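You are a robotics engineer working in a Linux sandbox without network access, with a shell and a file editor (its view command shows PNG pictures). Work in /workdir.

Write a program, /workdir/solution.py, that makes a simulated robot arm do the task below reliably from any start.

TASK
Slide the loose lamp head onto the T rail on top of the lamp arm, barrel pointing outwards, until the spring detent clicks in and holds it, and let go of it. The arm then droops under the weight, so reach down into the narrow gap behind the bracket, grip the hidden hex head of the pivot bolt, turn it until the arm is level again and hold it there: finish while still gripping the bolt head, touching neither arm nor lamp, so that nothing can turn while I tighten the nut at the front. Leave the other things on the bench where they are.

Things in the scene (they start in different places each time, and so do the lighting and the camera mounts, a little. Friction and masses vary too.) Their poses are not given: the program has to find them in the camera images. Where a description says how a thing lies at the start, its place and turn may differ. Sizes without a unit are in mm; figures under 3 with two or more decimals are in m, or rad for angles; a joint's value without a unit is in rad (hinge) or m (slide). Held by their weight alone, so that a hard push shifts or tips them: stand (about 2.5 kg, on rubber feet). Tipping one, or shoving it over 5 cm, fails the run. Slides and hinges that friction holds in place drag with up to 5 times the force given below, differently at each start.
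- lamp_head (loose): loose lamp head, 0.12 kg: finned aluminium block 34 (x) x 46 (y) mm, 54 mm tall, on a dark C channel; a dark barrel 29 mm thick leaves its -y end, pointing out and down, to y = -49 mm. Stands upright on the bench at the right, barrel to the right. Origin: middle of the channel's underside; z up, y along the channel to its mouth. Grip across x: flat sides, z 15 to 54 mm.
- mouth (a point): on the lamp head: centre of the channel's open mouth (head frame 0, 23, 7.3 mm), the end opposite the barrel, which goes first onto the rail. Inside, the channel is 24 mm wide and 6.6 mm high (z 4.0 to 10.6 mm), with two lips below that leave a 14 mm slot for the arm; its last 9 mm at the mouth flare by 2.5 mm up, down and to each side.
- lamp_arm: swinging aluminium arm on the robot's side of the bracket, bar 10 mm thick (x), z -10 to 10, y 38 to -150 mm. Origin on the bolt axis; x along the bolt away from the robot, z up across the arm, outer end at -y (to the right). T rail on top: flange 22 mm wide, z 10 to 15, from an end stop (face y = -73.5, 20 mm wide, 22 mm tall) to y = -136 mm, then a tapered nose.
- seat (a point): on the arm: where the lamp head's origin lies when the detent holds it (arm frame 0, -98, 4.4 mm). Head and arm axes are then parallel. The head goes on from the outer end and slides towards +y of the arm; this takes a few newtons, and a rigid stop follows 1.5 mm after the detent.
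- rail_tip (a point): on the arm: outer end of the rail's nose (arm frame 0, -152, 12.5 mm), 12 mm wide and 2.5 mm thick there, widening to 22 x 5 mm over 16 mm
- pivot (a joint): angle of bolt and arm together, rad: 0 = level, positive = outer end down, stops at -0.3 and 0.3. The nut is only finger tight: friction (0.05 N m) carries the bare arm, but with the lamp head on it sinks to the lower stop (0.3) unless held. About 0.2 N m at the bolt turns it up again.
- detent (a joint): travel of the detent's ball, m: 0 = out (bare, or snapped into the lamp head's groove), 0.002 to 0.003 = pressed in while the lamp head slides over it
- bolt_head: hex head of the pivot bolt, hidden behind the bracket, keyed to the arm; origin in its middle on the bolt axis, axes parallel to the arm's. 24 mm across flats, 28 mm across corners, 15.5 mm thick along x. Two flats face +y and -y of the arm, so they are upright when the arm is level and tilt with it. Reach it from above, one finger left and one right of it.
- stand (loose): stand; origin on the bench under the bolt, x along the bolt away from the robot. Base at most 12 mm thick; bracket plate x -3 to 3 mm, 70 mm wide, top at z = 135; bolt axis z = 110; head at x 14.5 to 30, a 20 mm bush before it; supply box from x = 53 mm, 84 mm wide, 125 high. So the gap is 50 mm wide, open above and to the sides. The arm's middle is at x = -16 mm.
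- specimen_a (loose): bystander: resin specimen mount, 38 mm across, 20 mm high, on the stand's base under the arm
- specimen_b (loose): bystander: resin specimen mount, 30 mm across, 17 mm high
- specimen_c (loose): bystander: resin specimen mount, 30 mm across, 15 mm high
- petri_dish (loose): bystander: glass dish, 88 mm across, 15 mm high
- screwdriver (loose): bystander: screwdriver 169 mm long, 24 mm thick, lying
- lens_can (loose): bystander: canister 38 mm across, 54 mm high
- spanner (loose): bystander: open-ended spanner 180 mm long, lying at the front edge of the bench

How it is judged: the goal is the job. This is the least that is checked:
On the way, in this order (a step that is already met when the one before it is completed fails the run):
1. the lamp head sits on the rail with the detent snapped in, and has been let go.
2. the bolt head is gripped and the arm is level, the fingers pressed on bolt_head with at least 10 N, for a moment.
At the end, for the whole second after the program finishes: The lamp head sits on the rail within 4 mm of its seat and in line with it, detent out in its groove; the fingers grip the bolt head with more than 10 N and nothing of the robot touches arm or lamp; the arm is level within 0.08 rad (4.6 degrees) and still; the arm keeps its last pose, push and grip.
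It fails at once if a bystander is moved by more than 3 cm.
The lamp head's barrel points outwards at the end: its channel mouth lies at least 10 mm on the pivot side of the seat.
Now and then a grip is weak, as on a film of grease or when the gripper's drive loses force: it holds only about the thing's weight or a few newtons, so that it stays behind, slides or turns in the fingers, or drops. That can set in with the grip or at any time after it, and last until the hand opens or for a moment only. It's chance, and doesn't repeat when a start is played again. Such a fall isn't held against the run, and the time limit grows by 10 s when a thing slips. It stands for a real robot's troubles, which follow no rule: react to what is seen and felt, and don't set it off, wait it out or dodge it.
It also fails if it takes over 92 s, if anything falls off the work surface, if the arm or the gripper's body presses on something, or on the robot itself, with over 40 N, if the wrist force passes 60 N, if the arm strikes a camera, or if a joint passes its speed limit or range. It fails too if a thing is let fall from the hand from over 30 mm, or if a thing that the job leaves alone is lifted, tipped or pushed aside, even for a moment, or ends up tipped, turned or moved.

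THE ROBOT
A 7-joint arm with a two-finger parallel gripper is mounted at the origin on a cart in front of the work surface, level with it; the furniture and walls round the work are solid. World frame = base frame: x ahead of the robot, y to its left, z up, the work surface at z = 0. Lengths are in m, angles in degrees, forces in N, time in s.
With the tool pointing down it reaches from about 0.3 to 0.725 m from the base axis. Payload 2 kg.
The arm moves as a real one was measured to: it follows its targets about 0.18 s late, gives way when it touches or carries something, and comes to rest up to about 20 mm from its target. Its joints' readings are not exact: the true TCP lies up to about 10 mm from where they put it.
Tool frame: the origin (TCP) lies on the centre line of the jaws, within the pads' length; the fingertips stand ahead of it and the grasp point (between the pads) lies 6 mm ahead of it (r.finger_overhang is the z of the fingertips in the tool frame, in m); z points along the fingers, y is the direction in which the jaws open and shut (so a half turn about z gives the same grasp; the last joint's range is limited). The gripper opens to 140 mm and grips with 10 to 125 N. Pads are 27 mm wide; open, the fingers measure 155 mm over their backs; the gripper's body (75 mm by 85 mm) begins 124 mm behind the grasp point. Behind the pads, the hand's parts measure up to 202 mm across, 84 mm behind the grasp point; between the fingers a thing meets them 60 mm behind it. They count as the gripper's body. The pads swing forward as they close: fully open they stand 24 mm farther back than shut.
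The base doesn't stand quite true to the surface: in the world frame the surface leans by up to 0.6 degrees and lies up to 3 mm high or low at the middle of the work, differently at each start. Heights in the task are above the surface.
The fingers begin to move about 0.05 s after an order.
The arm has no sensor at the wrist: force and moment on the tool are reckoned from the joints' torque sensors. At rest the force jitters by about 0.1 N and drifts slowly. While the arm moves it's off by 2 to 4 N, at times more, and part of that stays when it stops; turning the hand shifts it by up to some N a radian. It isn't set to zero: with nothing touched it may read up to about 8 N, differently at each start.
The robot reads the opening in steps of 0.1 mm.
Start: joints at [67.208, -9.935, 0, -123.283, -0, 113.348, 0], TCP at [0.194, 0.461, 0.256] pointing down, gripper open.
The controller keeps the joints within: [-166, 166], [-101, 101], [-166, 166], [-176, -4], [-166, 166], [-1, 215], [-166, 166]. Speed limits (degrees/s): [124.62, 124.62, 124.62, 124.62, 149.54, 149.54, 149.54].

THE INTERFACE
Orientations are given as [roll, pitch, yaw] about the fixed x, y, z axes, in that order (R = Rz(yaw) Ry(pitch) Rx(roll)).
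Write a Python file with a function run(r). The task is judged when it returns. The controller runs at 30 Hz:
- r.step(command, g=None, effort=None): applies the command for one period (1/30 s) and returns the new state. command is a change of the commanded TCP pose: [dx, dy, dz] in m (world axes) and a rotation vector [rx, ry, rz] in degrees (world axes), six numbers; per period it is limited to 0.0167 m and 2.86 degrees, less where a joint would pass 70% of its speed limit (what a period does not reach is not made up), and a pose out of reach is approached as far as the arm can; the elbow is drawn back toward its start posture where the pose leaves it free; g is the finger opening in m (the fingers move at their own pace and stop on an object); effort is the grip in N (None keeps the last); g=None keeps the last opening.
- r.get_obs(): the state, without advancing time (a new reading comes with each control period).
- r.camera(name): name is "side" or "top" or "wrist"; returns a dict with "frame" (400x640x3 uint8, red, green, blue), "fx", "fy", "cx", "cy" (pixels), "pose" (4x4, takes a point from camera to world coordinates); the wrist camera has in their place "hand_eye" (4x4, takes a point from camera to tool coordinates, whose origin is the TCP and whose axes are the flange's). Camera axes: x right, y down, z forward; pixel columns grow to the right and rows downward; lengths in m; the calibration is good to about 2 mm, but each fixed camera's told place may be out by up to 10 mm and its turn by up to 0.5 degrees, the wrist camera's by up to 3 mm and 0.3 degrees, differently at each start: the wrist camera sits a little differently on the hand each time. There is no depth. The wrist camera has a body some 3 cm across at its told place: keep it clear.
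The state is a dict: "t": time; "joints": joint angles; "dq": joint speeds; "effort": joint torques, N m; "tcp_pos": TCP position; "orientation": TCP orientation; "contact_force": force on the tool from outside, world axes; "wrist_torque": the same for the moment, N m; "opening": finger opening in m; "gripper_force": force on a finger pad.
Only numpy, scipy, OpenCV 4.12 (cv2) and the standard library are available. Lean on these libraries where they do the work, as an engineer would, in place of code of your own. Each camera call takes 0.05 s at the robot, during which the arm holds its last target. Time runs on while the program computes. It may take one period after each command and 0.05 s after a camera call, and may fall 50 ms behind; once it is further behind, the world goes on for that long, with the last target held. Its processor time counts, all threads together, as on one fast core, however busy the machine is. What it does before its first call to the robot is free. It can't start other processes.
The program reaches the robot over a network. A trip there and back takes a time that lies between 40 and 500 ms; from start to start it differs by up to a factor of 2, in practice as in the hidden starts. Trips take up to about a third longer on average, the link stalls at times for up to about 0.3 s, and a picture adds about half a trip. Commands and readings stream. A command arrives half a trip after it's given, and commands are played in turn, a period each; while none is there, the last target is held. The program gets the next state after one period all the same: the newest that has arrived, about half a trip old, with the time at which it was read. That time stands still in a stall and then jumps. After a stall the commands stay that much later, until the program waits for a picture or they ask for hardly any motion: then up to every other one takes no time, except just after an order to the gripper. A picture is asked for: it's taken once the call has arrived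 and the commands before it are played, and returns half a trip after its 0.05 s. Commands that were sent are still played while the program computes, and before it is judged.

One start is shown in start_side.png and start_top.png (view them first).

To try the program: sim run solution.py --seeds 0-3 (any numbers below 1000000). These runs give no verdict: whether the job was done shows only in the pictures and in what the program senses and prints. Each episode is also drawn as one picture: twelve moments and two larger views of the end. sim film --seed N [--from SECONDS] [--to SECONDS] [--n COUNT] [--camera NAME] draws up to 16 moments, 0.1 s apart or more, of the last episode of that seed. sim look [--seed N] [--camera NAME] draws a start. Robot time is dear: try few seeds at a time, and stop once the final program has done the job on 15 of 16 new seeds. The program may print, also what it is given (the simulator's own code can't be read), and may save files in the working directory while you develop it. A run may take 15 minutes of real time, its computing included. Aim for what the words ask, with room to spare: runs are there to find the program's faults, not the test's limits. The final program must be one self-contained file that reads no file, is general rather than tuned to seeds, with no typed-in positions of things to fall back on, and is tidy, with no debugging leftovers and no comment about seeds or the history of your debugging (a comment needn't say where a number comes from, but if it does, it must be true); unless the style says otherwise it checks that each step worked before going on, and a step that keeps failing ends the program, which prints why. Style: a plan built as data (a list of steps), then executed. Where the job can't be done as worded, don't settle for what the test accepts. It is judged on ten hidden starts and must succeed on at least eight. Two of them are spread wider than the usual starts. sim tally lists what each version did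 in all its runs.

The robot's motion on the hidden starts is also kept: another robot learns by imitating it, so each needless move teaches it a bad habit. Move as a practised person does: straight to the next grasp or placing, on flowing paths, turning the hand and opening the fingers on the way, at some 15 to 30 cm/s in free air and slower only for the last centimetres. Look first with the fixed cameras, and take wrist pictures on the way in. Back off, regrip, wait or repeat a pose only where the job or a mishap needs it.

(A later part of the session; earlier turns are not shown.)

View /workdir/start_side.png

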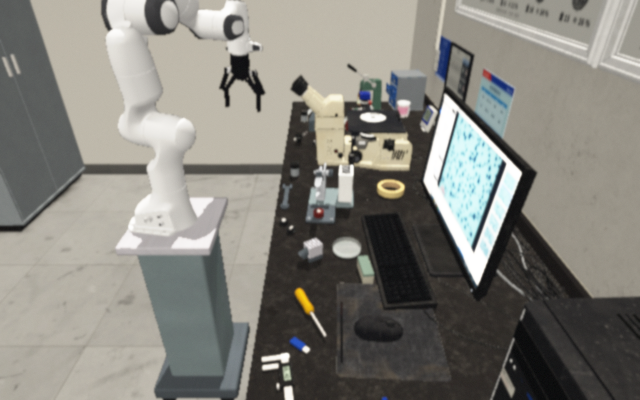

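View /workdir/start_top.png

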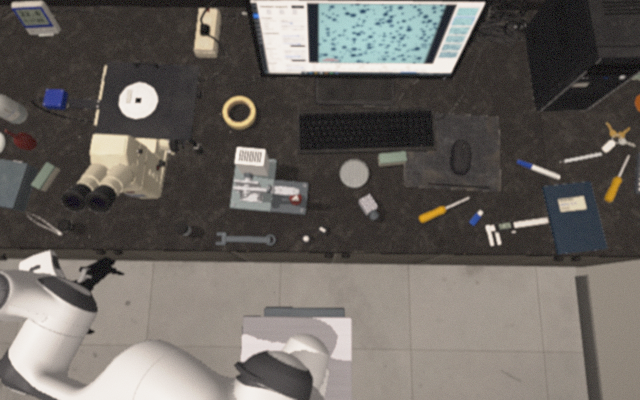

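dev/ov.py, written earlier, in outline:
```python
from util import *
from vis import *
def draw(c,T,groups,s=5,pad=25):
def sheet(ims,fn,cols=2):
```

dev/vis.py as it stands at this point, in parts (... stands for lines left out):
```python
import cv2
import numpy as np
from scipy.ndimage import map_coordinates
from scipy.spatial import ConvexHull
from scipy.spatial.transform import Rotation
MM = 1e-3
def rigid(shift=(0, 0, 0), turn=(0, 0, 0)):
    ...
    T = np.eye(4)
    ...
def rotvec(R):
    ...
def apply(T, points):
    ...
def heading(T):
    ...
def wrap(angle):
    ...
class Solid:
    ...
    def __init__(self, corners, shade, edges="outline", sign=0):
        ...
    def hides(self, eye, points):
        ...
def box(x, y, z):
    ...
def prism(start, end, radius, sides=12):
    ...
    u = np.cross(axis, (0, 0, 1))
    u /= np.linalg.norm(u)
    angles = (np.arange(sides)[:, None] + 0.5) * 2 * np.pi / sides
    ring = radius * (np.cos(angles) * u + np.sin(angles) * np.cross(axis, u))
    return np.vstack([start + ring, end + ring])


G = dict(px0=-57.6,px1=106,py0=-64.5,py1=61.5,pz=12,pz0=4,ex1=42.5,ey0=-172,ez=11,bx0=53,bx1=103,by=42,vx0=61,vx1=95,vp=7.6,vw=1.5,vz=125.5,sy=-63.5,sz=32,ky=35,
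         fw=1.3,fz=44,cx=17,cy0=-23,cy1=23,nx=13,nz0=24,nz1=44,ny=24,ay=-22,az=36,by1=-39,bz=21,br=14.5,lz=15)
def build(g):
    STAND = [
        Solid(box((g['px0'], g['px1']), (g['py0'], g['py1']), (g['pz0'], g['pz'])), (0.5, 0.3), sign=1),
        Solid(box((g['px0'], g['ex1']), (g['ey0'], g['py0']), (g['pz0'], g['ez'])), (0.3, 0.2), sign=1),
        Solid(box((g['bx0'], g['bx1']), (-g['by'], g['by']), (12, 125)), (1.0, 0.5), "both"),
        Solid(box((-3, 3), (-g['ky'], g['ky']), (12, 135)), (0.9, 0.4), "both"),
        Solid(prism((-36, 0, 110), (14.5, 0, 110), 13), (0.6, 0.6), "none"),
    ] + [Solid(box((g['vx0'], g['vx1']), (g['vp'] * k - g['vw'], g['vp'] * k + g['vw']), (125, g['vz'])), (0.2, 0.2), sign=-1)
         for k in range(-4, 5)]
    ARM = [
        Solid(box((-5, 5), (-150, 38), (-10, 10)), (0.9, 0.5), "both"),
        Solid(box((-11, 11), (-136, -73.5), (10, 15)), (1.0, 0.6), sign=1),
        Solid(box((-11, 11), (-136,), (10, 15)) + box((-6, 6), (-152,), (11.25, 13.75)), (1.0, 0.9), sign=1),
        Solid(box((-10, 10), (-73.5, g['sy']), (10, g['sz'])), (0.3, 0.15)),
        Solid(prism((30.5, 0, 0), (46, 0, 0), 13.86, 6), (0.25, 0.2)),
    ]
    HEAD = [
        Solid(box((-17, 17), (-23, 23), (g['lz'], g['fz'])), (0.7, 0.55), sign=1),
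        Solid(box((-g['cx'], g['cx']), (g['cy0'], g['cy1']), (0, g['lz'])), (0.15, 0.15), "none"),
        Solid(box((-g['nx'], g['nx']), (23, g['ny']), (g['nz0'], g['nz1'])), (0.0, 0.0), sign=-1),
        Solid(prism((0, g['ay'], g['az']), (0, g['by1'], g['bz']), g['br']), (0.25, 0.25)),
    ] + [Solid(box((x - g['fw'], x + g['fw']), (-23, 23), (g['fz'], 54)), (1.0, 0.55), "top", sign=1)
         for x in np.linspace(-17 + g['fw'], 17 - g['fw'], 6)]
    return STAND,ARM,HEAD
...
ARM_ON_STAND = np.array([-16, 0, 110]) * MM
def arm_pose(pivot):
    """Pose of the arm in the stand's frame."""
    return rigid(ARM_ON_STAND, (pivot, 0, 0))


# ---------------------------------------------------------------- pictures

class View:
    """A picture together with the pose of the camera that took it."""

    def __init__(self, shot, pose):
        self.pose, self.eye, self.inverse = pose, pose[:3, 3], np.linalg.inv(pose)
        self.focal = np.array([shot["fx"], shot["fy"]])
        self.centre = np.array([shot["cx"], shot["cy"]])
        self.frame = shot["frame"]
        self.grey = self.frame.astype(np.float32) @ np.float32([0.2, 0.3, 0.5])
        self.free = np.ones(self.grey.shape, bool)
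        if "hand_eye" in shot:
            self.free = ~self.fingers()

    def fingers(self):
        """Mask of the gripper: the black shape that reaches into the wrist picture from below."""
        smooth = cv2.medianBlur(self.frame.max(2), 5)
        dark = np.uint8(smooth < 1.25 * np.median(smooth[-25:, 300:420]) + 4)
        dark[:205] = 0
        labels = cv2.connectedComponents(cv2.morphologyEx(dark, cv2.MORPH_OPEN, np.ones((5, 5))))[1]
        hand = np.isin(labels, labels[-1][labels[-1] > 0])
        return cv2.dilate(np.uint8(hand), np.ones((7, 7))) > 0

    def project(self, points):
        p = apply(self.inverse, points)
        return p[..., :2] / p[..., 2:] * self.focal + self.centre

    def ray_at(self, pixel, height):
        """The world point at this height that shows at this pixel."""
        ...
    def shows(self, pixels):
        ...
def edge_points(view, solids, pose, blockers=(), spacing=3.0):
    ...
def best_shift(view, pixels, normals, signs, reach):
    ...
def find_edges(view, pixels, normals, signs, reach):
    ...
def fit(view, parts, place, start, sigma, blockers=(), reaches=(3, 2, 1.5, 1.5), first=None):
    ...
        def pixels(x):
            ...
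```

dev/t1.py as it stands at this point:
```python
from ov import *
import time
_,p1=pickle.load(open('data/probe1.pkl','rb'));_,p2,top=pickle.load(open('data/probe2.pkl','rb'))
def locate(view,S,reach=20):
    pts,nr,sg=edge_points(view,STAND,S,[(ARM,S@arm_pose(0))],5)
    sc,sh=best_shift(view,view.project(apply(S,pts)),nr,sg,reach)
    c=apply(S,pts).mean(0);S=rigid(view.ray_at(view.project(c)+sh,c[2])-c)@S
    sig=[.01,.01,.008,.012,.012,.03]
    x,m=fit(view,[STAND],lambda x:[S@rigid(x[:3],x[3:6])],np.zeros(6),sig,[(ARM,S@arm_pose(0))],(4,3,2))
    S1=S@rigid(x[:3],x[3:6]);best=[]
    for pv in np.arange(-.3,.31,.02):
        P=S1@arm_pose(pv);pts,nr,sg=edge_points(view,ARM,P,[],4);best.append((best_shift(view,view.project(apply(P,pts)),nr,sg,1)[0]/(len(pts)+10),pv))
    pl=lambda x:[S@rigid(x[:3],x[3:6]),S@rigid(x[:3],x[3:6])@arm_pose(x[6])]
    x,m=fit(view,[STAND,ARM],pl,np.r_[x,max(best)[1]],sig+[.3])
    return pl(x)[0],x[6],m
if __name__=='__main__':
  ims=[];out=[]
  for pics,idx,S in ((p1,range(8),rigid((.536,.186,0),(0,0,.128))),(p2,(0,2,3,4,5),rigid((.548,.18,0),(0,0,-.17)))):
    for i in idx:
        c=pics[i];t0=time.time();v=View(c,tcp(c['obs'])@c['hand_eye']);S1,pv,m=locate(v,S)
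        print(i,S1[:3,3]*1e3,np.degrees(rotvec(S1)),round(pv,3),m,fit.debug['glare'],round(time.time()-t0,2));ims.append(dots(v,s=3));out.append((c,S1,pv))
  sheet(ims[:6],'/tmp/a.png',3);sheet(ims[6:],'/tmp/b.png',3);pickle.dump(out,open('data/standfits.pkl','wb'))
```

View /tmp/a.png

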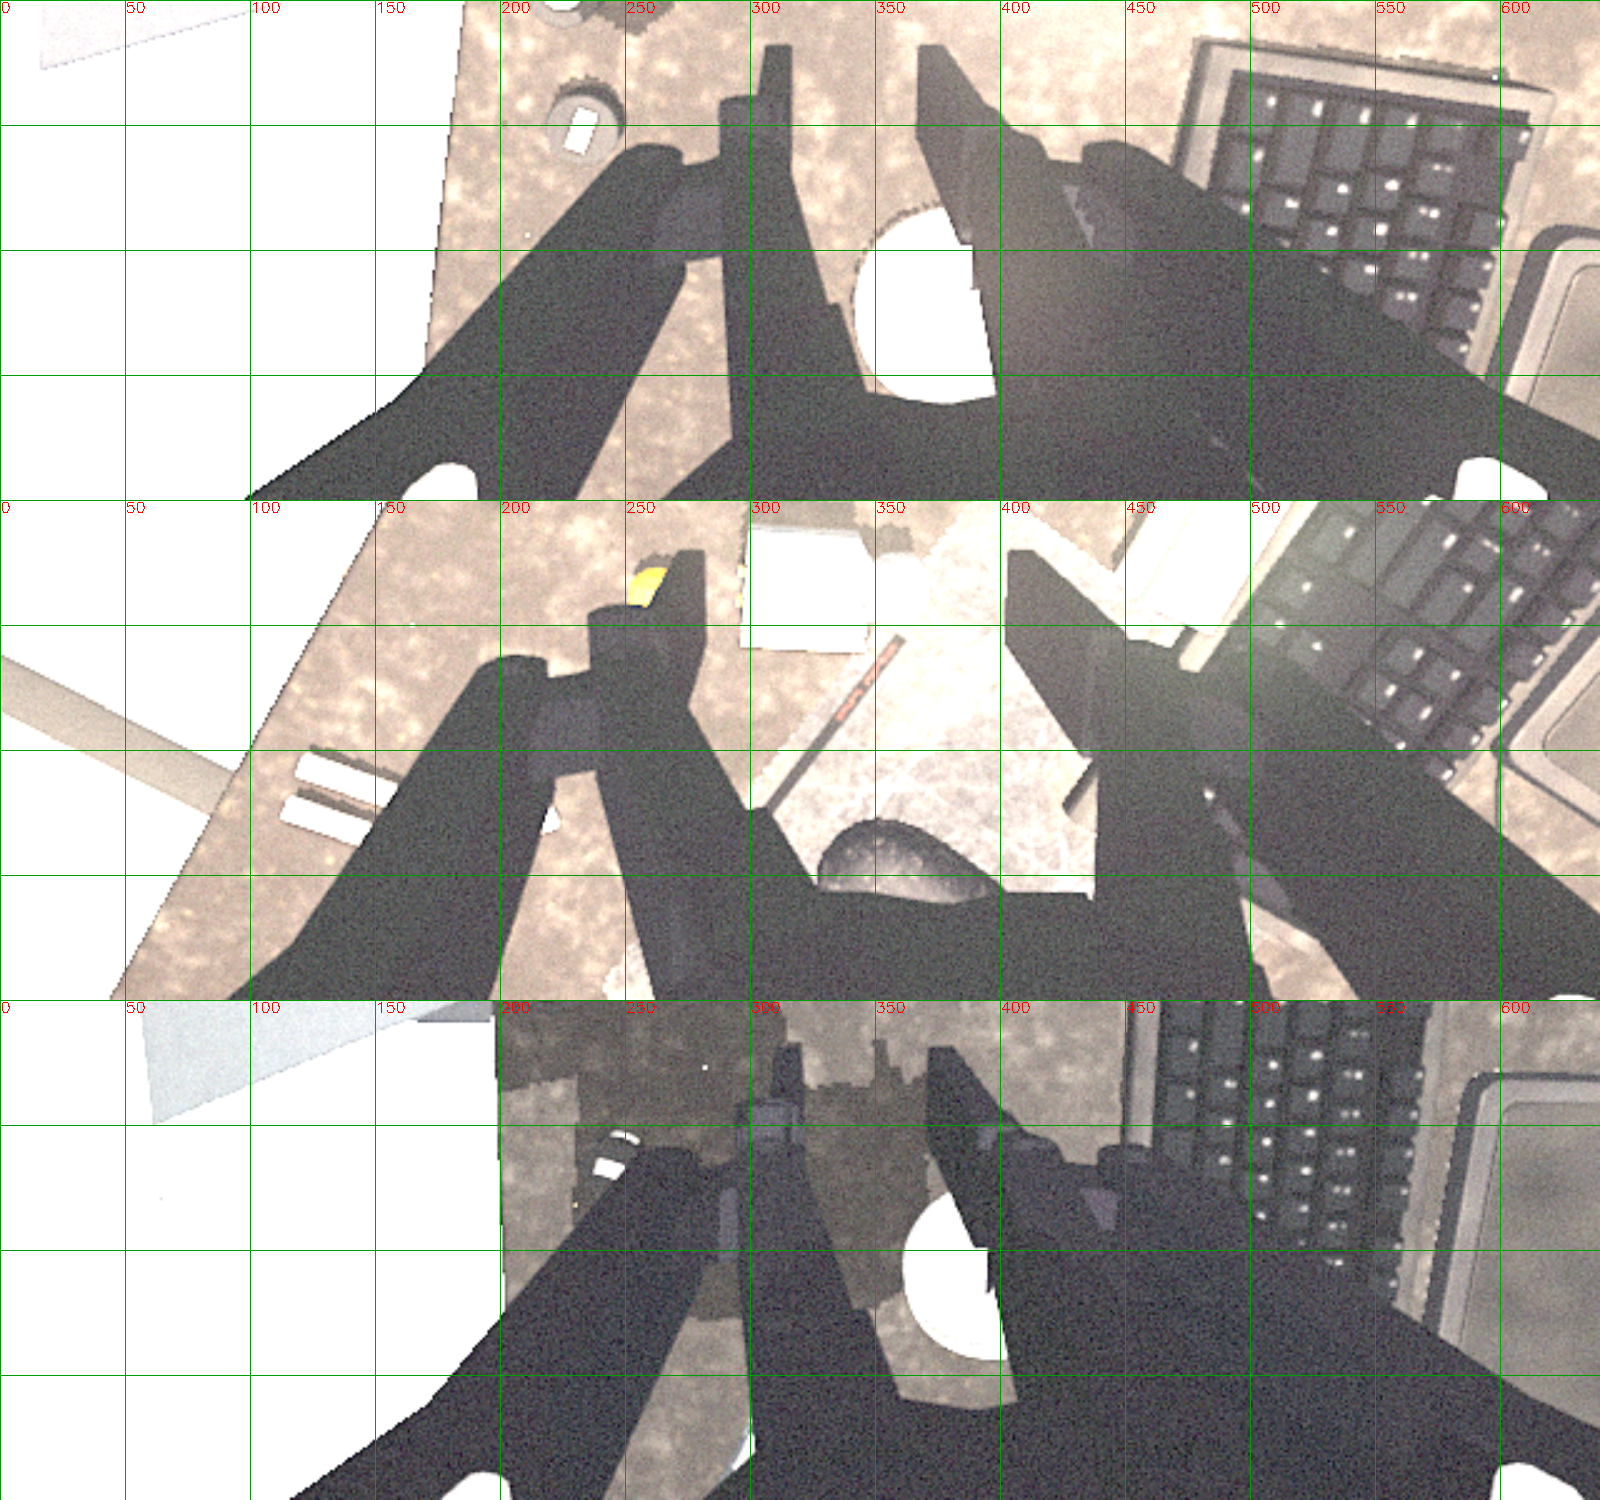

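```bash
cd /workdir/dev; python3 - <<'E'
s=open('vis.py').read()
a=s.index('    def fingers(self):');b=s.index('    def project(self')
s=s[:a]+'''    def fingers(self, opening):
        """Mask of the gripper in a wrist picture: whatever is black near its known outline."""
        share = (opening - 0.034) / (0.080 - 0.034)
        outline = np.int32(HAND_AT_34 + share * (HAND_AT_80 - HAND_AT_34))
        near = cv2.dilate(cv2.fillPoly(np.zeros(self.grey.shape, np.uint8), [outline], 1), np.ones((17, 17)))
        smooth = cv2.medianBlur(self.frame.max(2), 5)
        black = smooth < np.median(smooth[-25:, 300:420]) + 32
        return cv2.dilate(near & black, np.ones((5, 5))) > 0

'''+s[b:]
s=s.replace('def __init__(self, shot, pose):','def __init__(self, shot, pose, opening=None):').replace('if "hand_eye" in shot:\n            self.free = ~self.fingers()','if opening is not None:\n            self.free = ~self.fingers(opening)')
s=s.replace('class View:','''# Outline of the gripper in the wrist picture (pixels) with the jaws 34 and 80 mm apart.
HAND_AT_34 = np.array([(101, 400), (160, 360), (252, 260), (291, 255), (291, 239), (306, 237), (309, 218),
                       (320, 218), (320, 270), (338, 322), (350, 357), (401, 357), (391, 298), (370, 255),
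                       (370, 218), (380, 218), (405, 250), (458, 256), (640, 376), (640, 400)])
HAND_AT_80 = np.array([(93, 400), (120, 378), (195, 265), (238, 262), (238, 244), (261, 241), (275, 220),
                       (285, 220), (282, 272), (311, 322), (330, 356), (441, 356), (439, 303), (405, 257),
                       (406, 220), (416, 220), (454, 254), (511, 261), (640, 366), (640, 400)])


class View:''')
s=s.replace("ky=35,","ky=35,rt=-152,rz=15,ax1=38,ax0=-150,az0=-10,sx=10,ry=-73.5,bzt=125,kz=135,ez0=4,")
s=s.replace("(g['ey0'], g['py0']), (g['pz0'], g['ez'])","(g['ey0'], g['py0']), (g['ez0'], g['ez'])")
s=s.replace("(-150, 38), (-10, 10)","(g['ax0'], g['ax1']), (g['az0'], 10)").replace("(-152,)","(g['rt'],)").replace("(-136, -73.5), (10, 15)","(-136, g['ry']), (10, 15)").replace("box((-10, 10), (-73.5,","box((-g['sx'], g['sx']), (g['ry'],").replace("(12, 125)","(12, g['bzt'])").replace("(12, 135)","(12, g['kz'])").replace("(125, g['vz'])","(g['bzt'], g['vz'])")
open('vis.py','w').write(s)
s=open('t1.py').read()
s=s.replace("sc,sh=best_shift(view,view.project(apply(S,pts)),nr,sg,reach)","k=sg>=0;sc,sh=best_shift(view,view.project(apply(S,pts[k])),nr[k],sg[k],reach)").replace("c['hand_eye']);","c['hand_eye'],c['obs']['opening']);").replace("(.548,.18,0),(0,0,-.17)","(.565,.198,0),(0,0,-.152)")
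open('t1.py','w').write(s)
E
python3 t1.py
cat > cal.py <<'E'
from ov import *
import vis
from scipy.optimize import least_squares
def calibrate(items,keys,partsel,sig_pose,rounds=4,fixed_f=True):
    """items: list of dict(view,pose,pivot,group)"""
    g=dict(vis.G)
    for rd in range(rounds):
        M=build(g);meas=[]
        for it in items:
            v=it['view'];S=it['pose'];poses=[S,S@arm_pose(it['pivot'])][:len(partsel)];pl=[(M[p],P) for p,P in zip(partsel,poses)];mm=[]
            for k,(so,P) in enumerate(pl):
                pts,nr,sg=edge_points(v,so,P,pl[:k]+pl[k+1:]);ids,al=edge_points.ids;px=v.project(apply(P,pts));off,con,br=find_edges(v,px,nr,sg,[3,2.5,2,1.5,1.5,1.5,1.5][rd])
                # express each point as weights on the solid's corners
                ref=[]
                for (kk,i,j),p in zip(ids,pts):
                    e=np.where(so[kk].on_face[i]&so[kk].on_face[j])[0];A,B=so[kk].corners[e];ref.append((kk,e[0],e[1],(p-A)@(B-A)/((B-A)@(B-A))))
                ref=np.array(ref).reshape(-1,4);st=np.cumsum([0]+[len(s.corners) for s in so]);ok=abs(con)>12
                kk=ref[:,0].astype(int);mm.append((st[kk][ok]+ref[ok,1].astype(int),st[kk][ok]+ref[ok,2].astype(int),ref[ok,3:4],(px+off[:,None]*nr)[ok],nr[ok],np.sign(con[ok]),((br[ok]-225)/25).clip(0,1)))
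            meas.append(mm)
        groups=sorted({it['group'] for it in items});nk=len(keys);cache={}
        def corners(x):
            k=x.tobytes()
            if k not in cache: gg=dict(g);gg.update(zip(keys,x));B=build(gg);cache[k]=[np.vstack([s.corners for s in B[p]]) for p in partsel]
            return cache[k]
        def res(x):
            C=corners(x[:nk]);b0,b1,fs=x[nk:nk+3];pv=x[nk+3:nk+3+len(groups)];r=[];X=x[nk+3+len(groups):].reshape(-1,6)
            for it,mm,d in zip(items,meas,X):
                S=it['pose']@rigid(d[:3]*1e-3,d[3:]*1e-2);v=it['view']
                for c,P,(a,b,t,px,nr,sg,sat) in zip(C,[S,S@arm_pose(pv[groups.index(it['group'])])],mm):
                    p=v.project(apply(P,c[a]+t*(c[b]-c[a])));p=(p-v.centre)*(1+fs*.01)+v.centre
                    r.append(((px-p)*nr).sum(1)-sg*(b0+b1*sat))
                r.append((rotvec(S)[:2])/sig_pose*.3)
            r.append((x[:nk]-[vis.G[k] for k in keys])*.1);r.append([fs*(100 if fixed_f else .01)])
            return np.concatenate(r)
        x0=np.r_[[g[k] for k in keys],0,.2,0,[np.median([i['pivot'] for i in items if i['group']==q]) for q in groups],np.zeros(6*len(items))]
        s=least_squares(res,x0,loss='cauchy',f_scale=.35,max_nfev=12);x=s.x;g.update(zip(keys,x[:nk]))
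        for it,d in zip(items,x[nk+3+len(groups):].reshape(-1,6)): it['pose']=it['pose']@rigid(d[:3]*1e-3,d[3:]*1e-2);it['pivot']=x[nk+3+groups.index(it['group'])]
        print(rd,'mad',np.median(abs(s.fun)).round(3),{k:round(float(g[k]),2) for k in keys},x[nk:nk+3+len(groups)])
    return g
if __name__=='__main__':
    F=pickle.load(open('data/standfits.pkl','rb'))
    items=[dict(view=View(c,tcp(c['obs'])@c['hand_eye'],c['obs']['opening']),pose=S,pivot=pv,group=int(i>7)) for i,(c,S,pv) in enumerate(F)]
    for q in (0,1):
        m=np.median([i['pivot'] for i in items if i['group']==q])
        for i in items:
            if i['group']==q: i['pivot']=m
    calibrate(items,'px0 px1 py0 py1 pz pz0 ex1 ey0 ez ez0 bx0 bx1 by vx0 vx1 vp vw vz sy sz ky rt ax1 ax0 sx ry'.split(),[0,1],.01,5,False)
    for i in items: print(i['pose'][:3,3]*1e3,np.degrees(rotvec(i['pose'])))
E
python3 cal.py
```

```text
0 [546.0009 180.8473   1.2527] [-0.2305 -1.3976  7.146 ] -0.086 [(188, 210), (115, 164)] [-0.1596  0.1627] 0.08
1 [540.6113 187.2267   3.3107] [ 0.085  -0.4251  7.1803] -0.088 [(297, 355), (105, 176)] [-0.0402  0.166 ] 0.09
2 [537.0021 190.5212   5.2917] [ 0.5914 -0.4462  7.9239] -0.089 [(314, 377), (121, 201)] [-0.0312  0.1658] 0.08
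3 [539.6656 184.5012   1.7476] [-0.1171 -1.0483  7.4965] -0.088 [(306, 347), (142, 186)] [-0.2155  0.1627] 0.08
4 [536.3482 182.9835   0.3933] [-0.2589 -0.986   7.055 ] -0.089 [(450, 483), (74, 132)] [-0.2236  0.1193] 0.09
5 [532.17   182.3396  -5.1804] [-0.5047 -0.2189  7.411 ] -0.08 [(339, 394), (128, 158)] [-0.2252 -0.0002] 0.08
6 [536.2998 184.0658  -1.673 ] [-0.2157 -1.3763  7.3323] -0.165 [(175, 227), (52, 147)] [-0.1287  0.3007] 0.09
7 [541.2025 180.5126  -9.2299] [-0.0862  0.4989  7.1345] -0.091 [(54, 65), (93, 202)] [-0.1415  0.2214] 0.11
0 [576.3982 191.9948   6.3945] [-0.55   -2.3967 -9.1151] -0.001 [(207, 236), (62, 143)] [0.0313 0.16  ] 0.07
2 [565.1877 192.8794   0.36  ] [-0.4708 -0.9428 -8.8315] 0.082 [(175, 197), (61, 96)] [0.0849 0.4773] 0.08
3 [565.7237 193.1841   5.4517] [ 0.0127 -1.4115 -8.9614] -0.011 [(438, 519), (129, 192)] [-0.213  -0.1756] 0.09
4 [564.3492 193.2758   4.7275] [-0.2292 -1.4079 -8.9066] -0.004 [(325, 345), (109, 147)] [-0.0673  0.0152] 0.08
5 [566.824  194.8731   7.0664] [ 0.0336 -1.9451 -8.9527] -0.029 [(291, 334), (144, 195)] [-0.0272 -0.0616] 0.09
0 mad 0.181 {'px0': -55.51, 'px1': 110.31, 'py0': -62.72, 'py1': 63.21, 'pz': 11.01, 'pz0': 1.11, 'ex1': 44.82, 'ey0': -170.75, 'ez': 9.73, 'ez0': 1.1, 'bx0': 53.18, 'bx1': 103.15, 'by': 41.99, 'vx0': 60.37, 'vx1': 95.35, 'vp': 7.55, 'vw': 1.59, 'vz': 126.39, 'sy': -64.57, 'sz': 32.07, 'ky': 34.29, 'rt': -153.11, 'ax1': 38.18, 'ax0': -151.05, 'sx': 9.49, 'ry': -73.93} [-0.3685  0.3948  0.0476 -0.0858 -0.017 ]
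1 mad 0.192 {'px0': -56.13, 'px1': 109.53, 'py0': -62.55, 'py1': 63.5, 'pz': 10.75, 'pz0': 1.49, 'ex1': 44.18, 'ey0': -170.71, 'ez': 9.57, 'ez0': 1.38, 'bx0': 53.21, 'bx1': 102.87, 'by': 41.96, 'vx0': 60.4, 'vx1': 95.28, 'vp': 7.55, 'vw': 1.67, 'vz': 126.18, 'sy': -64.48, 'sz': 32.36, 'ky': 34.16, 'rt': -153.09, 'ax1': 38.31, 'ax0': -151.1, 'sx': 9.46, 'ry': -73.86} [-0.3382  0.3931  0.018  -0.0852 -0.016 ]
2 mad 0.192 {'px0': -56.57, 'px1': 108.73, 'py0': -62.52, 'py1': 63.4, 'pz': 10.76, 'pz0': 1.78, 'ex1': 43.53, 'ey0': -170.72, 'ez': 9.8, 'ez0': 1.71, 'bx0': 53.14, 'bx1': 102.66, 'by': 41.93, 'vx0': 61.44, 'vx1': 95.21, 'vp': 7.55, 'vw': 1.68, 'vz': 126.07, 'sy': -64.58, 'sz': 32.4, 'ky': 34.27, 'rt': -153.14, 'ax1': 38.36, 'ax0': -151.36, 'sx': 9.5, 'ry': -74.0} [-0.292   0.3642  0.2903 -0.0849 -0.0184]
3 mad 0.187 {'px0': -56.6, 'px1': 108.69, 'py0': -62.54, 'py1': 63.42, 'pz': 10.73, 'pz0': 1.8, 'ex1': 43.49, 'ey0': -170.71, 'ez': 9.86, 'ez0': 1.81, 'bx0': 53.14, 'bx1': 102.62, 'by': 41.91, 'vx0': 61.06, 'vx1': 95.15, 'vp': 7.55, 'vw': 1.68, 'vz': 126.14, 'sy': -64.49, 'sz': 32.34, 'ky': 34.24, 'rt': -153.08, 'ax1': 38.38, 'ax0': -151.28, 'sx': 9.5, 'ry': -74.02} [-0.2867  0.3697  0.216  -0.0852 -0.0195]
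4 mad 0.186 {'px0': -56.59, 'px1': 108.71, 'py0': -62.52, 'py1': 63.43, 'pz': 10.76, 'pz0': 1.78, 'ex1': 43.52, 'ey0': -170.71, 'ez': 9.8, 'ez0': 1.75, 'bx0': 53.15, 'bx1': 102.64, 'by': 41.91, 'vx0': 60.98, 'vx1': 95.17, 'vp': 7.55, 'vw': 1.69, 'vz': 126.16, 'sy': -64.5, 'sz': 32.39, 'ky': 34.23, 'rt': -153.09, 'ax1': 38.39, 'ax0': -151.3, 'sx': 9.48, 'ry': -74.02} [-0.2889  0.376   0.2393 -0.085  -0.0196]
[545.1601 179.659    1.4179] [-0.9282 -1.175   6.9742]
[540.5288 185.9632   3.3894] [-0.0927 -0.5313  7.1759]
[538.5824 189.9001   4.181 ] [ 0.0525 -0.5453  7.4411]
[539.1291 183.2641   1.9794] [-0.6894 -0.8784  7.3099]
[535.5227 180.9555   0.9985] [-1.0759 -0.6698  7.0223]
[531.363  180.9139  -4.8221] [-0.9118  0.0489  7.2882]
[535.2355 182.7031  -1.377 ] [-0.7826 -0.6229  7.3189]
[540.1235 178.7723  -7.6916] [0.0287 0.862  7.1536]
[574.5424 191.0861   7.9471] [-0.51   -2.9666 -8.9506]
[563.7948 191.3013   3.9282] [-0.37   -1.0466 -8.9099]
[564.529  191.4457   5.9806] [-0.7095 -1.1185 -9.0686]
[563.2322 192.1681   5.2813] [-0.5785 -1.059  -8.9706]
[565.6763 193.5542   7.1419] [-0.5617 -1.4522 -9.0333]
```

```bash
cd /workdir/dev; sed -i "s/^G = dict(px0=-57.6,px1=106,py0=-64.5,py1=61.5,pz=12,pz0=4,ex1=42.5,ey0=-172,ez=11,bx0=53,bx1=103,by=42,vx0=61,vx1=95,vp=7.6,vw=1.5,vz=125.5,sy=-63.5,sz=32/G = dict(px0=-56.6,px1=108.7,py0=-63,py1=63,pz=11,pz0=2,ex1=43.5,ey0=-171,ez=10,bx0=53,bx1=103,by=42,vx0=61,vx1=95,vp=7.55,vw=1.65,vz=126,sy=-64.5,sz=32/; s/ez0=4/ez0=2/; s/^GLARE=.*/GLARE=(-0.2,0.3)/" vis.py; python3 t1.py; sed -i "s/'px0 px1 py0.*ry'/'px0 px1 py0 py1 pz pz0 ex1 ey0 ez ez0 bx1 vx0 vx1 vp vw vz sy'/" cal.py; python3 cal.py | tail -15; python3 - <<'E'
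from ov import *
F=pickle.load(open('data/standfits.pkl','rb'))
ims=[]
for i in (3,6,9,12):
    c,S,pv=F[i];ims.append(draw(c,tcp(c['obs'])@c['hand_eye'],[(ARM,S@arm_pose(pv))],5,10))
sheet(ims,'/tmp/a.png')
E
```

View /tmp/a.png

```text
0 [545.2158 179.746    2.0619] [-0.8208 -1.1871  6.9694] -0.087 [(213, 231), (118, 165)] [-0.2438  0.2193] 0.08
1 [540.0349 186.0338   4.0308] [-0.0345 -0.4653  7.1966] -0.086 [(313, 382), (99, 178)] [-0.2146  0.3595] 0.08
2 [538.0252 190.2361   4.6527] [ 0.068  -0.4607  7.4093] -0.085 [(329, 403), (125, 199)] [-0.1535  0.3078] 0.08
3 [538.7421 183.4353   2.9621] [-0.4732 -0.797   7.4227] -0.085 [(343, 366), (143, 192)] [-0.3683  0.3361] 0.08
4 [535.3357 181.5725   1.5393] [-0.7638 -0.5986  7.1129] -0.073 [(459, 487), (99, 129)] [-0.3509  0.2466] 0.08
5 [531.3232 181.0393  -4.1049] [-0.7355  0.0527  7.339 ] -0.09 [(376, 425), (124, 157)] [-0.3298  0.1509] 0.08
6 [534.8955 182.7635  -0.0153] [-0.3777 -0.6288  7.502 ] -0.097 [(220, 288), (95, 153)] [-0.4881 -0.0145] 0.09
7 [540.5109 179.1449  -6.917 ] [0.4154 0.6239 7.0539] -0.097 [(59, 64), (157, 209)] [-0.4034  0.3249] 0.1
0 [574.5563 191.1525   8.3658] [-0.4328 -2.74   -8.8927] -0.015 [(208, 252), (73, 144)] [-0.2159  0.1952] 0.07
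2 [563.6849 191.9792   3.3734] [-0.3416 -0.776  -8.7482] 0.035 [(183, 228), (80, 98)] [-0.13    0.3788] 0.08
3 [564.5133 192.0377   6.5568] [-0.4589 -1.0693 -9.0232] -0.016 [(483, 546), (139, 192)] [-0.2995  0.0873] 0.09
4 [563.1638 192.3317   5.6758] [-0.4494 -1.0499 -8.9573] -0.022 [(336, 358), (114, 146)] [-0.1589  0.1031] 0.07
5 [565.7622 193.8288   7.7086] [-0.4109 -1.5911 -9.0906] -0.037 [(330, 358), (155, 204)] [-0.1295  0.0223] 0.08
3 mad 0.2 {'px0': -56.78, 'px1': 108.62, 'py0': -62.5, 'py1': 63.56, 'pz': 10.38, 'pz0': 2.17, 'ex1': 43.27, 'ey0': -170.63, 'ez': 9.8, 'ez0': 2.18, 'bx1': 102.36, 'vx0': 60.7, 'vx1': 95.08, 'vp': 7.54, 'vw': 1.63, 'vz': 125.74, 'sy': -64.55} [-0.254   0.2713 -0.2978 -0.0861 -0.0192]
4 mad 0.201 {'px0': -56.74, 'px1': 108.59, 'py0': -62.45, 'py1': 63.51, 'pz': 10.42, 'pz0': 2.16, 'ex1': 43.24, 'ey0': -170.61, 'ez': 9.88, 'ez0': 2.22, 'bx1': 102.37, 'vx0': 61.0, 'vx1': 95.09, 'vp': 7.55, 'vw': 1.63, 'vz': 125.73, 'sy': -64.65} [-0.2528  0.2703 -0.1607 -0.0862 -0.0199]
[545.2516 179.3062   3.1115] [-1.0232 -1.3138  6.9267]
[539.7384 185.4714   4.9135] [-0.0737 -0.6555  7.1497]
[537.4699 189.8206   5.4405] [-0.0088 -0.7002  7.3111]
[538.9759 183.137    3.5323] [-0.6544 -0.9574  7.3454]
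[535.6799 181.2097   2.3919] [-1.0831 -0.77    6.992 ]
[531.4908 180.7006  -3.0287] [-0.8587 -0.065   7.3025]
[535.2583 182.7988   0.0136] [-0.6429 -0.7521  7.4336]
[539.7272 179.5099  -5.4653] [0.4333 0.6787 7.3317]
[574.4262 190.8429   9.7304] [-0.4998 -3.1049 -8.9432]
[563.821  191.5824   5.9443] [-0.1293 -1.1751 -8.8173]
[564.7185 191.7245   7.3469] [-0.687  -1.2123 -9.0698]
[563.0873 191.7609   7.0722] [-0.5508 -1.1767 -8.9555]
[565.4691 193.5082   8.9475] [-0.5279 -1.5603 -8.9919]
```

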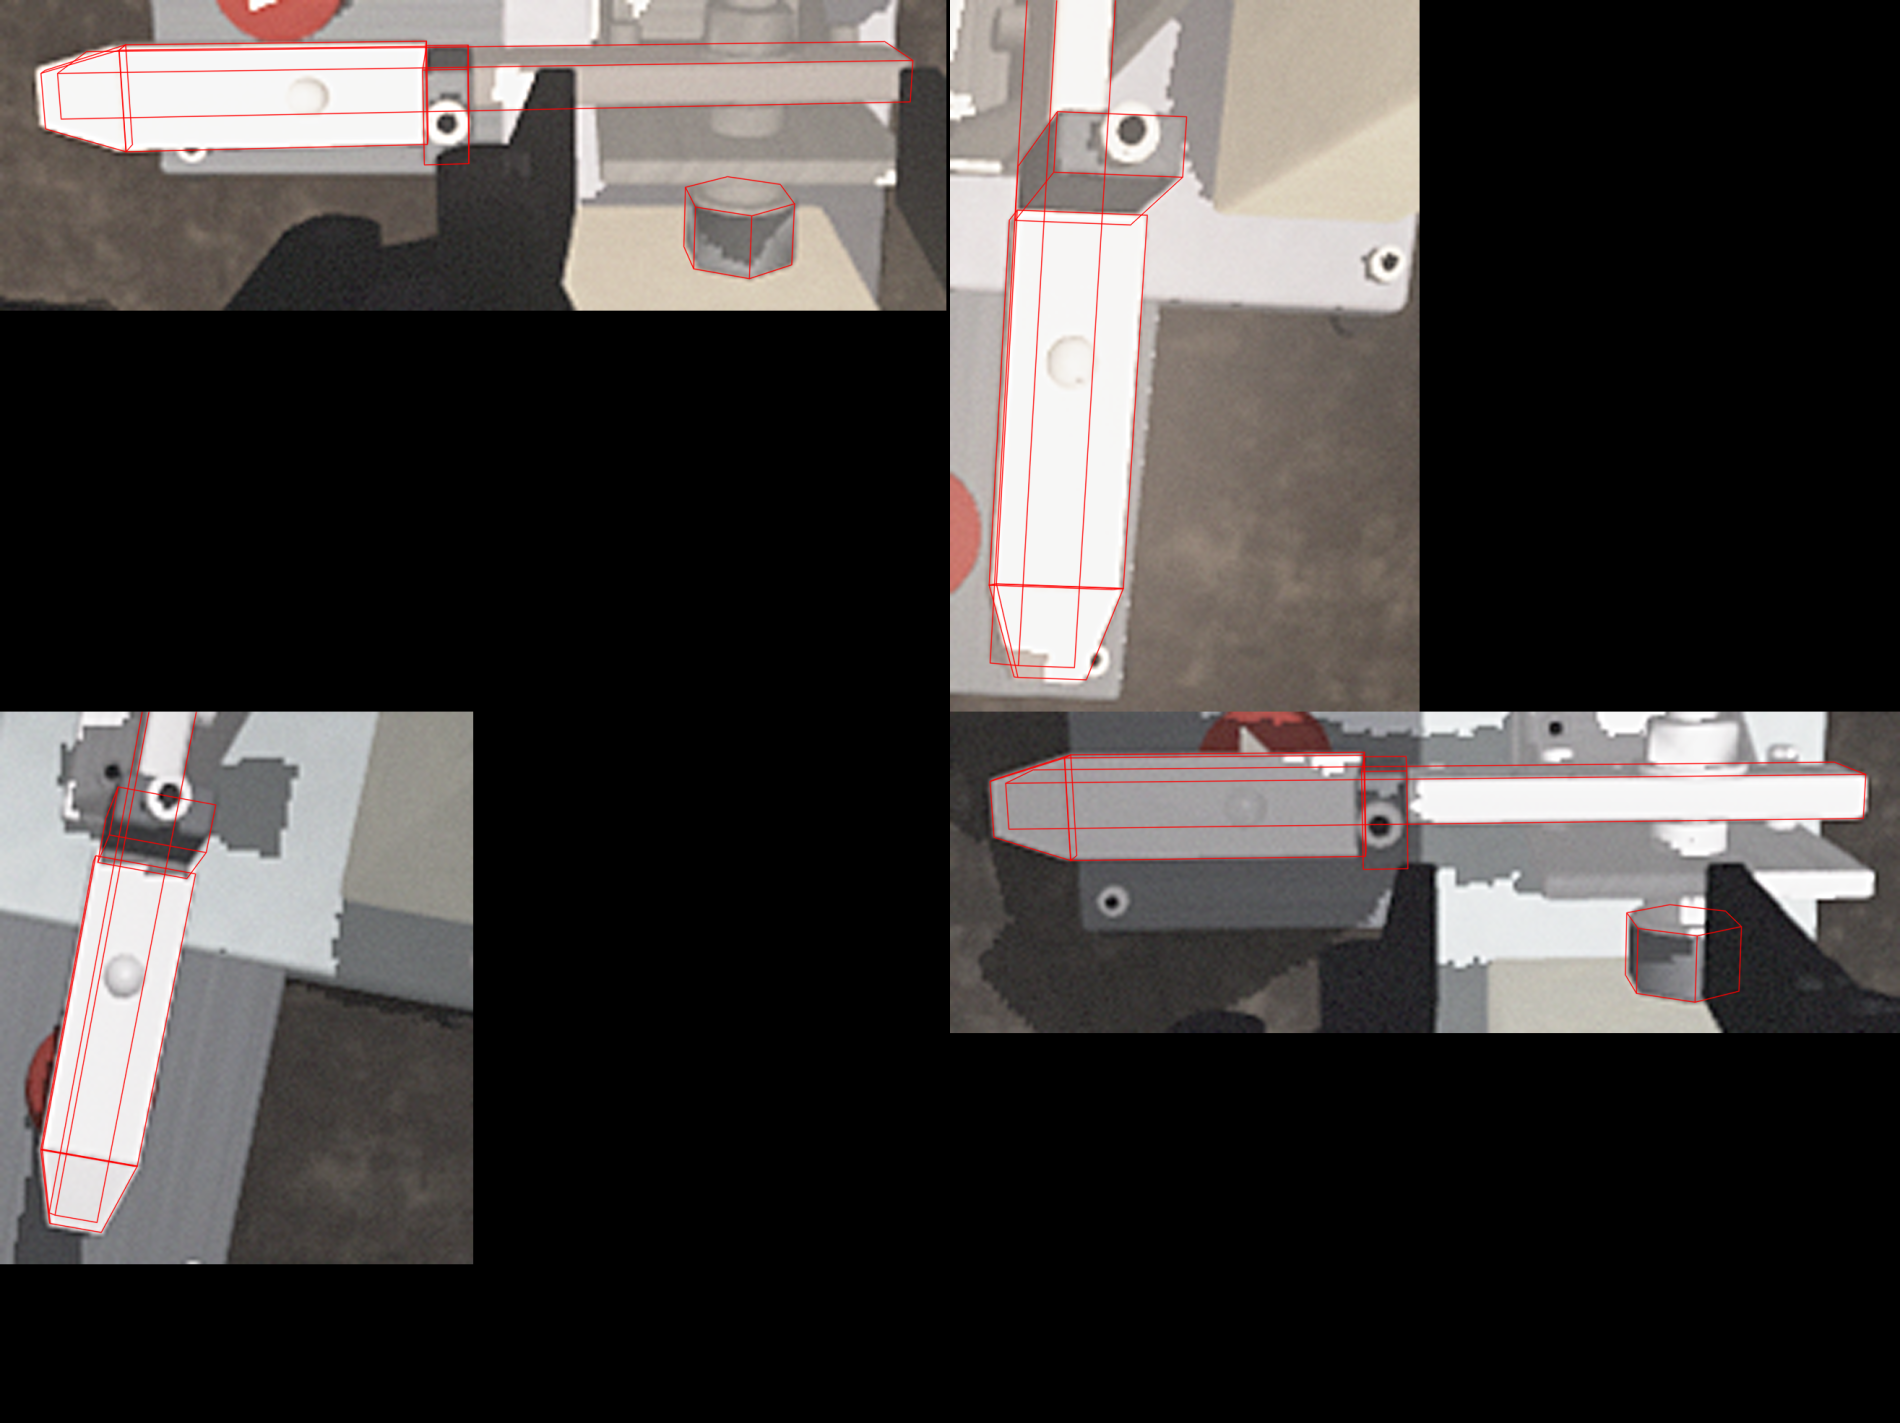

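```bash
cd /workdir/dev; python3 - <<'E'
from ov import *
F=pickle.load(open('data/standfits.pkl','rb'))
for c,S,pv in F[8:]:
    print(c['before']['joints'].round(2),c['obs']['joints'].round(2),c['obs']['effort'].round(0),c['obs']['orientation'].round(1))
c,S,pv=F[8]
cv2.imwrite('/tmp/a.png',draw(c,tcp(c['obs'])@c['hand_eye'],[(STAND,S),(ARM,S@arm_pose(pv))],5,10))
E
```

View /tmp/a.png

```text
[  45.55  -27.9   -13.2  -139.64   -6.25  112.01  -12.63] [  42.43  -27.9   -10.27 -139.83   -6.05  112.01  -13.48] [ -1. -19.   2.  25.   1.   1.  -1.] [179.3   0.4  49.1]
[  -6.35   -5.92    3.91 -125.97    1.11  120.31   86.02] [  -5.71   -5.92    3.28 -125.97    1.11  120.3    86.05] [  8. -32.   6.  27.   2.   2.  -0.] [-179.7    0.6  -89. ]
[   4.38   -6.22    4.27 -125.79   -0.41  120.19   97.61] [   4.8    -6.22    3.97 -125.79   -0.41  120.18   97.71] [  8. -30.   6.  27.   4.   2.  -0.] [-179.3   -0.7  -88.8]
[   6.44    1.79    0.03 -116.64   18.07  119.68    8.68] [   6.44    1.79    0.03 -116.62   18.07  119.66    8.59] [  4. -35.   4.  25.   3.  -0.  -1.] [-164.3    2.3  -10.6]
[  13.01    5.99    2.89 -113.97    0.88  120.63   24.57] [  13.21    5.99    2.7  -113.97    0.88  120.63   24.57] [  5. -37.   4.  25.   1.   1.   0.] [-178.8   -0.2   -9.1]
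```

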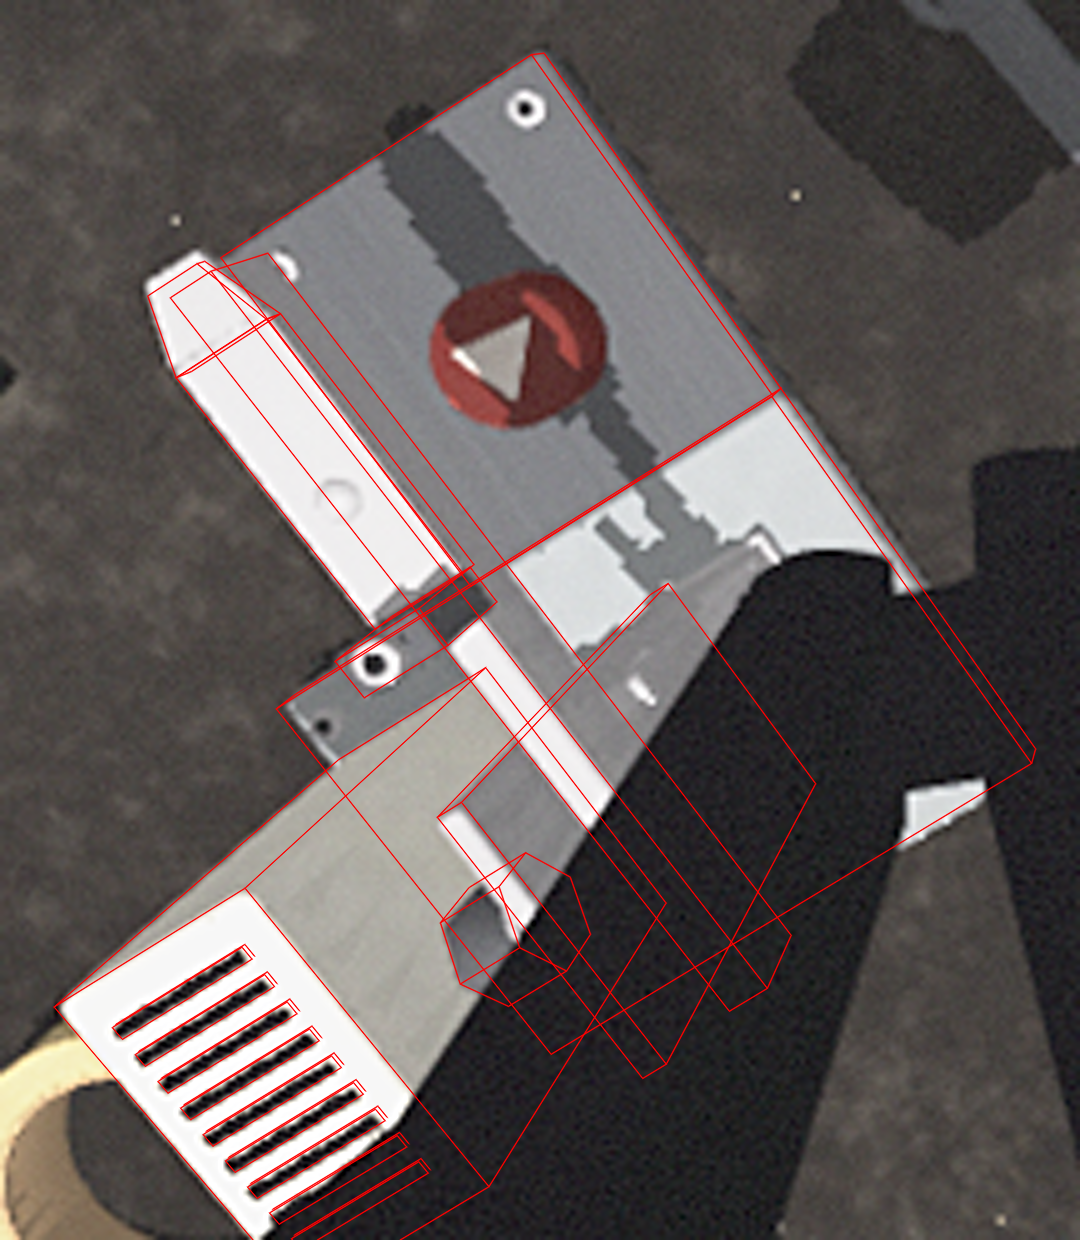

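```bash
cd /workdir/dev; sed -i 's/(0.5, 0.3), sign=1/(0.5, 0.3), "top", sign=1/; s/(0.3, 0.2), sign=1/(0.3, 0.2), "top", sign=1/; s/(1.0, 0.6), sign=1/(1.0, 0.6), "top", sign=1/; s/(1.0, 0.9), sign=1/(1.0, 0.9), "top", sign=1/; s/rt=-152,/rt=-152.8,/' vis.py; python3 t1.py; sed -i "s/'px0 px1 py0.*sy'/'px0 px1 py0 py1 pz ex1 ey0 ez bx1 vx0 vx1 vp vw vz sy rt ry ky'/; s/,5,False/,6,True/" cal.py; python3 cal.py | tail -15
```

```text
0 [544.3651 179.7328   3.4559] [-0.7592 -1.0465  6.943 ] -0.083 [(217, 240), (140, 166)] [-0.183   0.2893] 0.08
1 [539.9135 186.0235   4.0039] [-0.1201 -0.4742  7.1426] -0.081 [(339, 402), (123, 176)] [-0.1654  0.4382] 0.08
2 [537.4429 190.0508   4.9361] [ 0.0483 -0.4957  7.3994] -0.082 [(351, 420), (143, 197)] [-0.1112  0.3986] 0.08
3 [538.7073 183.4676   3.1641] [-0.6022 -0.882   7.225 ] -0.086 [(333, 368), (146, 197)] [-0.2717  0.4224] 0.08
4 [535.3189 181.5659   1.5993] [-0.7555 -0.6004  7.119 ] -0.077 [(456, 487), (102, 129)] [-0.36   0.245] 0.08
5 [531.1382 180.4305  -3.6383] [-1.0007  0.0878  7.1872] -0.083 [(390, 443), (126, 156)] [-0.2192  0.0636] 0.08
6 [534.7598 182.9137  -0.3937] [-0.6586 -0.5507  7.3293] -0.087 [(222, 307), (106, 151)] [-0.1833  0.3326] 0.1
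7 [538.32   183.5436   2.4777] [-0.3435 -1.0583  7.2693] -0.086 [(47, 64), (129, 197)] [-0.1649  0.326 ] 0.12
0 [570.6753 192.3829  11.5125] [-0.1604 -1.7515 -9.1798] -0.012 [(248, 269), (88, 143)] [-0.0736  0.2891] 0.08
2 [563.8451 192.0398   4.0029] [-0.2138 -1.0495 -8.8331] -0.007 [(209, 248), (89, 98)] [-0.139   0.3345] 0.09
3 [564.5471 191.9648   6.6577] [-0.5459 -1.093  -9.1263] -0.014 [(495, 545), (146, 193)] [-0.2472  0.0473] 0.1
4 [563.2071 192.3339   5.81  ] [-0.4459 -1.1052 -8.9964] -0.022 [(351, 375), (115, 149)] [-0.1602  0.1282] 0.08
5 [565.7689 193.874    7.5421] [-0.45   -1.536  -9.0991] -0.025 [(332, 359), (151, 198)] [-0.0501  0.0252] 0.09
4 mad 0.179 {'px0': -57.12, 'px1': 108.4, 'py0': -62.74, 'py1': 63.4, 'pz': 10.51, 'ex1': 43.26, 'ey0': -170.82, 'ez': 9.41, 'bx1': 102.28, 'vx0': 61.01, 'vx1': 95.18, 'vp': 7.56, 'vw': 1.71, 'vz': 125.93, 'sy': -64.59, 'rt': -153.44, 'ry': -74.16, 'ky': 34.52} [-0.1856  0.3785 -0.0001 -0.0806 -0.0152]
5 mad 0.18 {'px0': -57.12, 'px1': 108.4, 'py0': -62.74, 'py1': 63.4, 'pz': 10.51, 'ex1': 43.26, 'ey0': -170.83, 'ez': 9.41, 'bx1': 102.28, 'vx0': 61.0, 'vx1': 95.18, 'vp': 7.56, 'vw': 1.71, 'vz': 125.93, 'sy': -64.59, 'rt': -153.44, 'ry': -74.16, 'ky': 34.53} [-0.1842  0.3769 -0.0001 -0.0806 -0.0153]
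[544.8931 179.5471   3.0534] [-0.936  -1.2162  6.9472]
[540.9673 185.991    3.6763] [-0.1959 -0.7307  7.0842]
[538.6536 190.0418   4.6026] [ 0.0111 -0.6802  7.4175]
[539.3059 183.3004   2.7253] [-0.7242 -1.038   7.2124]
[536.0794 181.349    1.3075] [-1.0417 -0.8569  6.9547]
[531.6225 180.3781  -3.5876] [-1.1185 -0.107   7.1649]
[535.3585 182.8263  -0.4791] [-0.725  -0.6998  7.2998]
[538.9942 183.3823   2.0916] [-0.7382 -1.2934  7.2463]
[571.405  191.9181  11.6528] [-0.2374 -2.2508 -9.1666]
[564.3506 191.7374   4.2634] [-0.2751 -1.2686 -8.9076]
[565.1071 191.6969   6.4921] [-0.7389 -1.3162 -9.1874]
[563.7291 192.0416   5.8855] [-0.6294 -1.3252 -9.0516]
[566.0531 193.5572   7.8681] [-0.5737 -1.6706 -9.0382]
```

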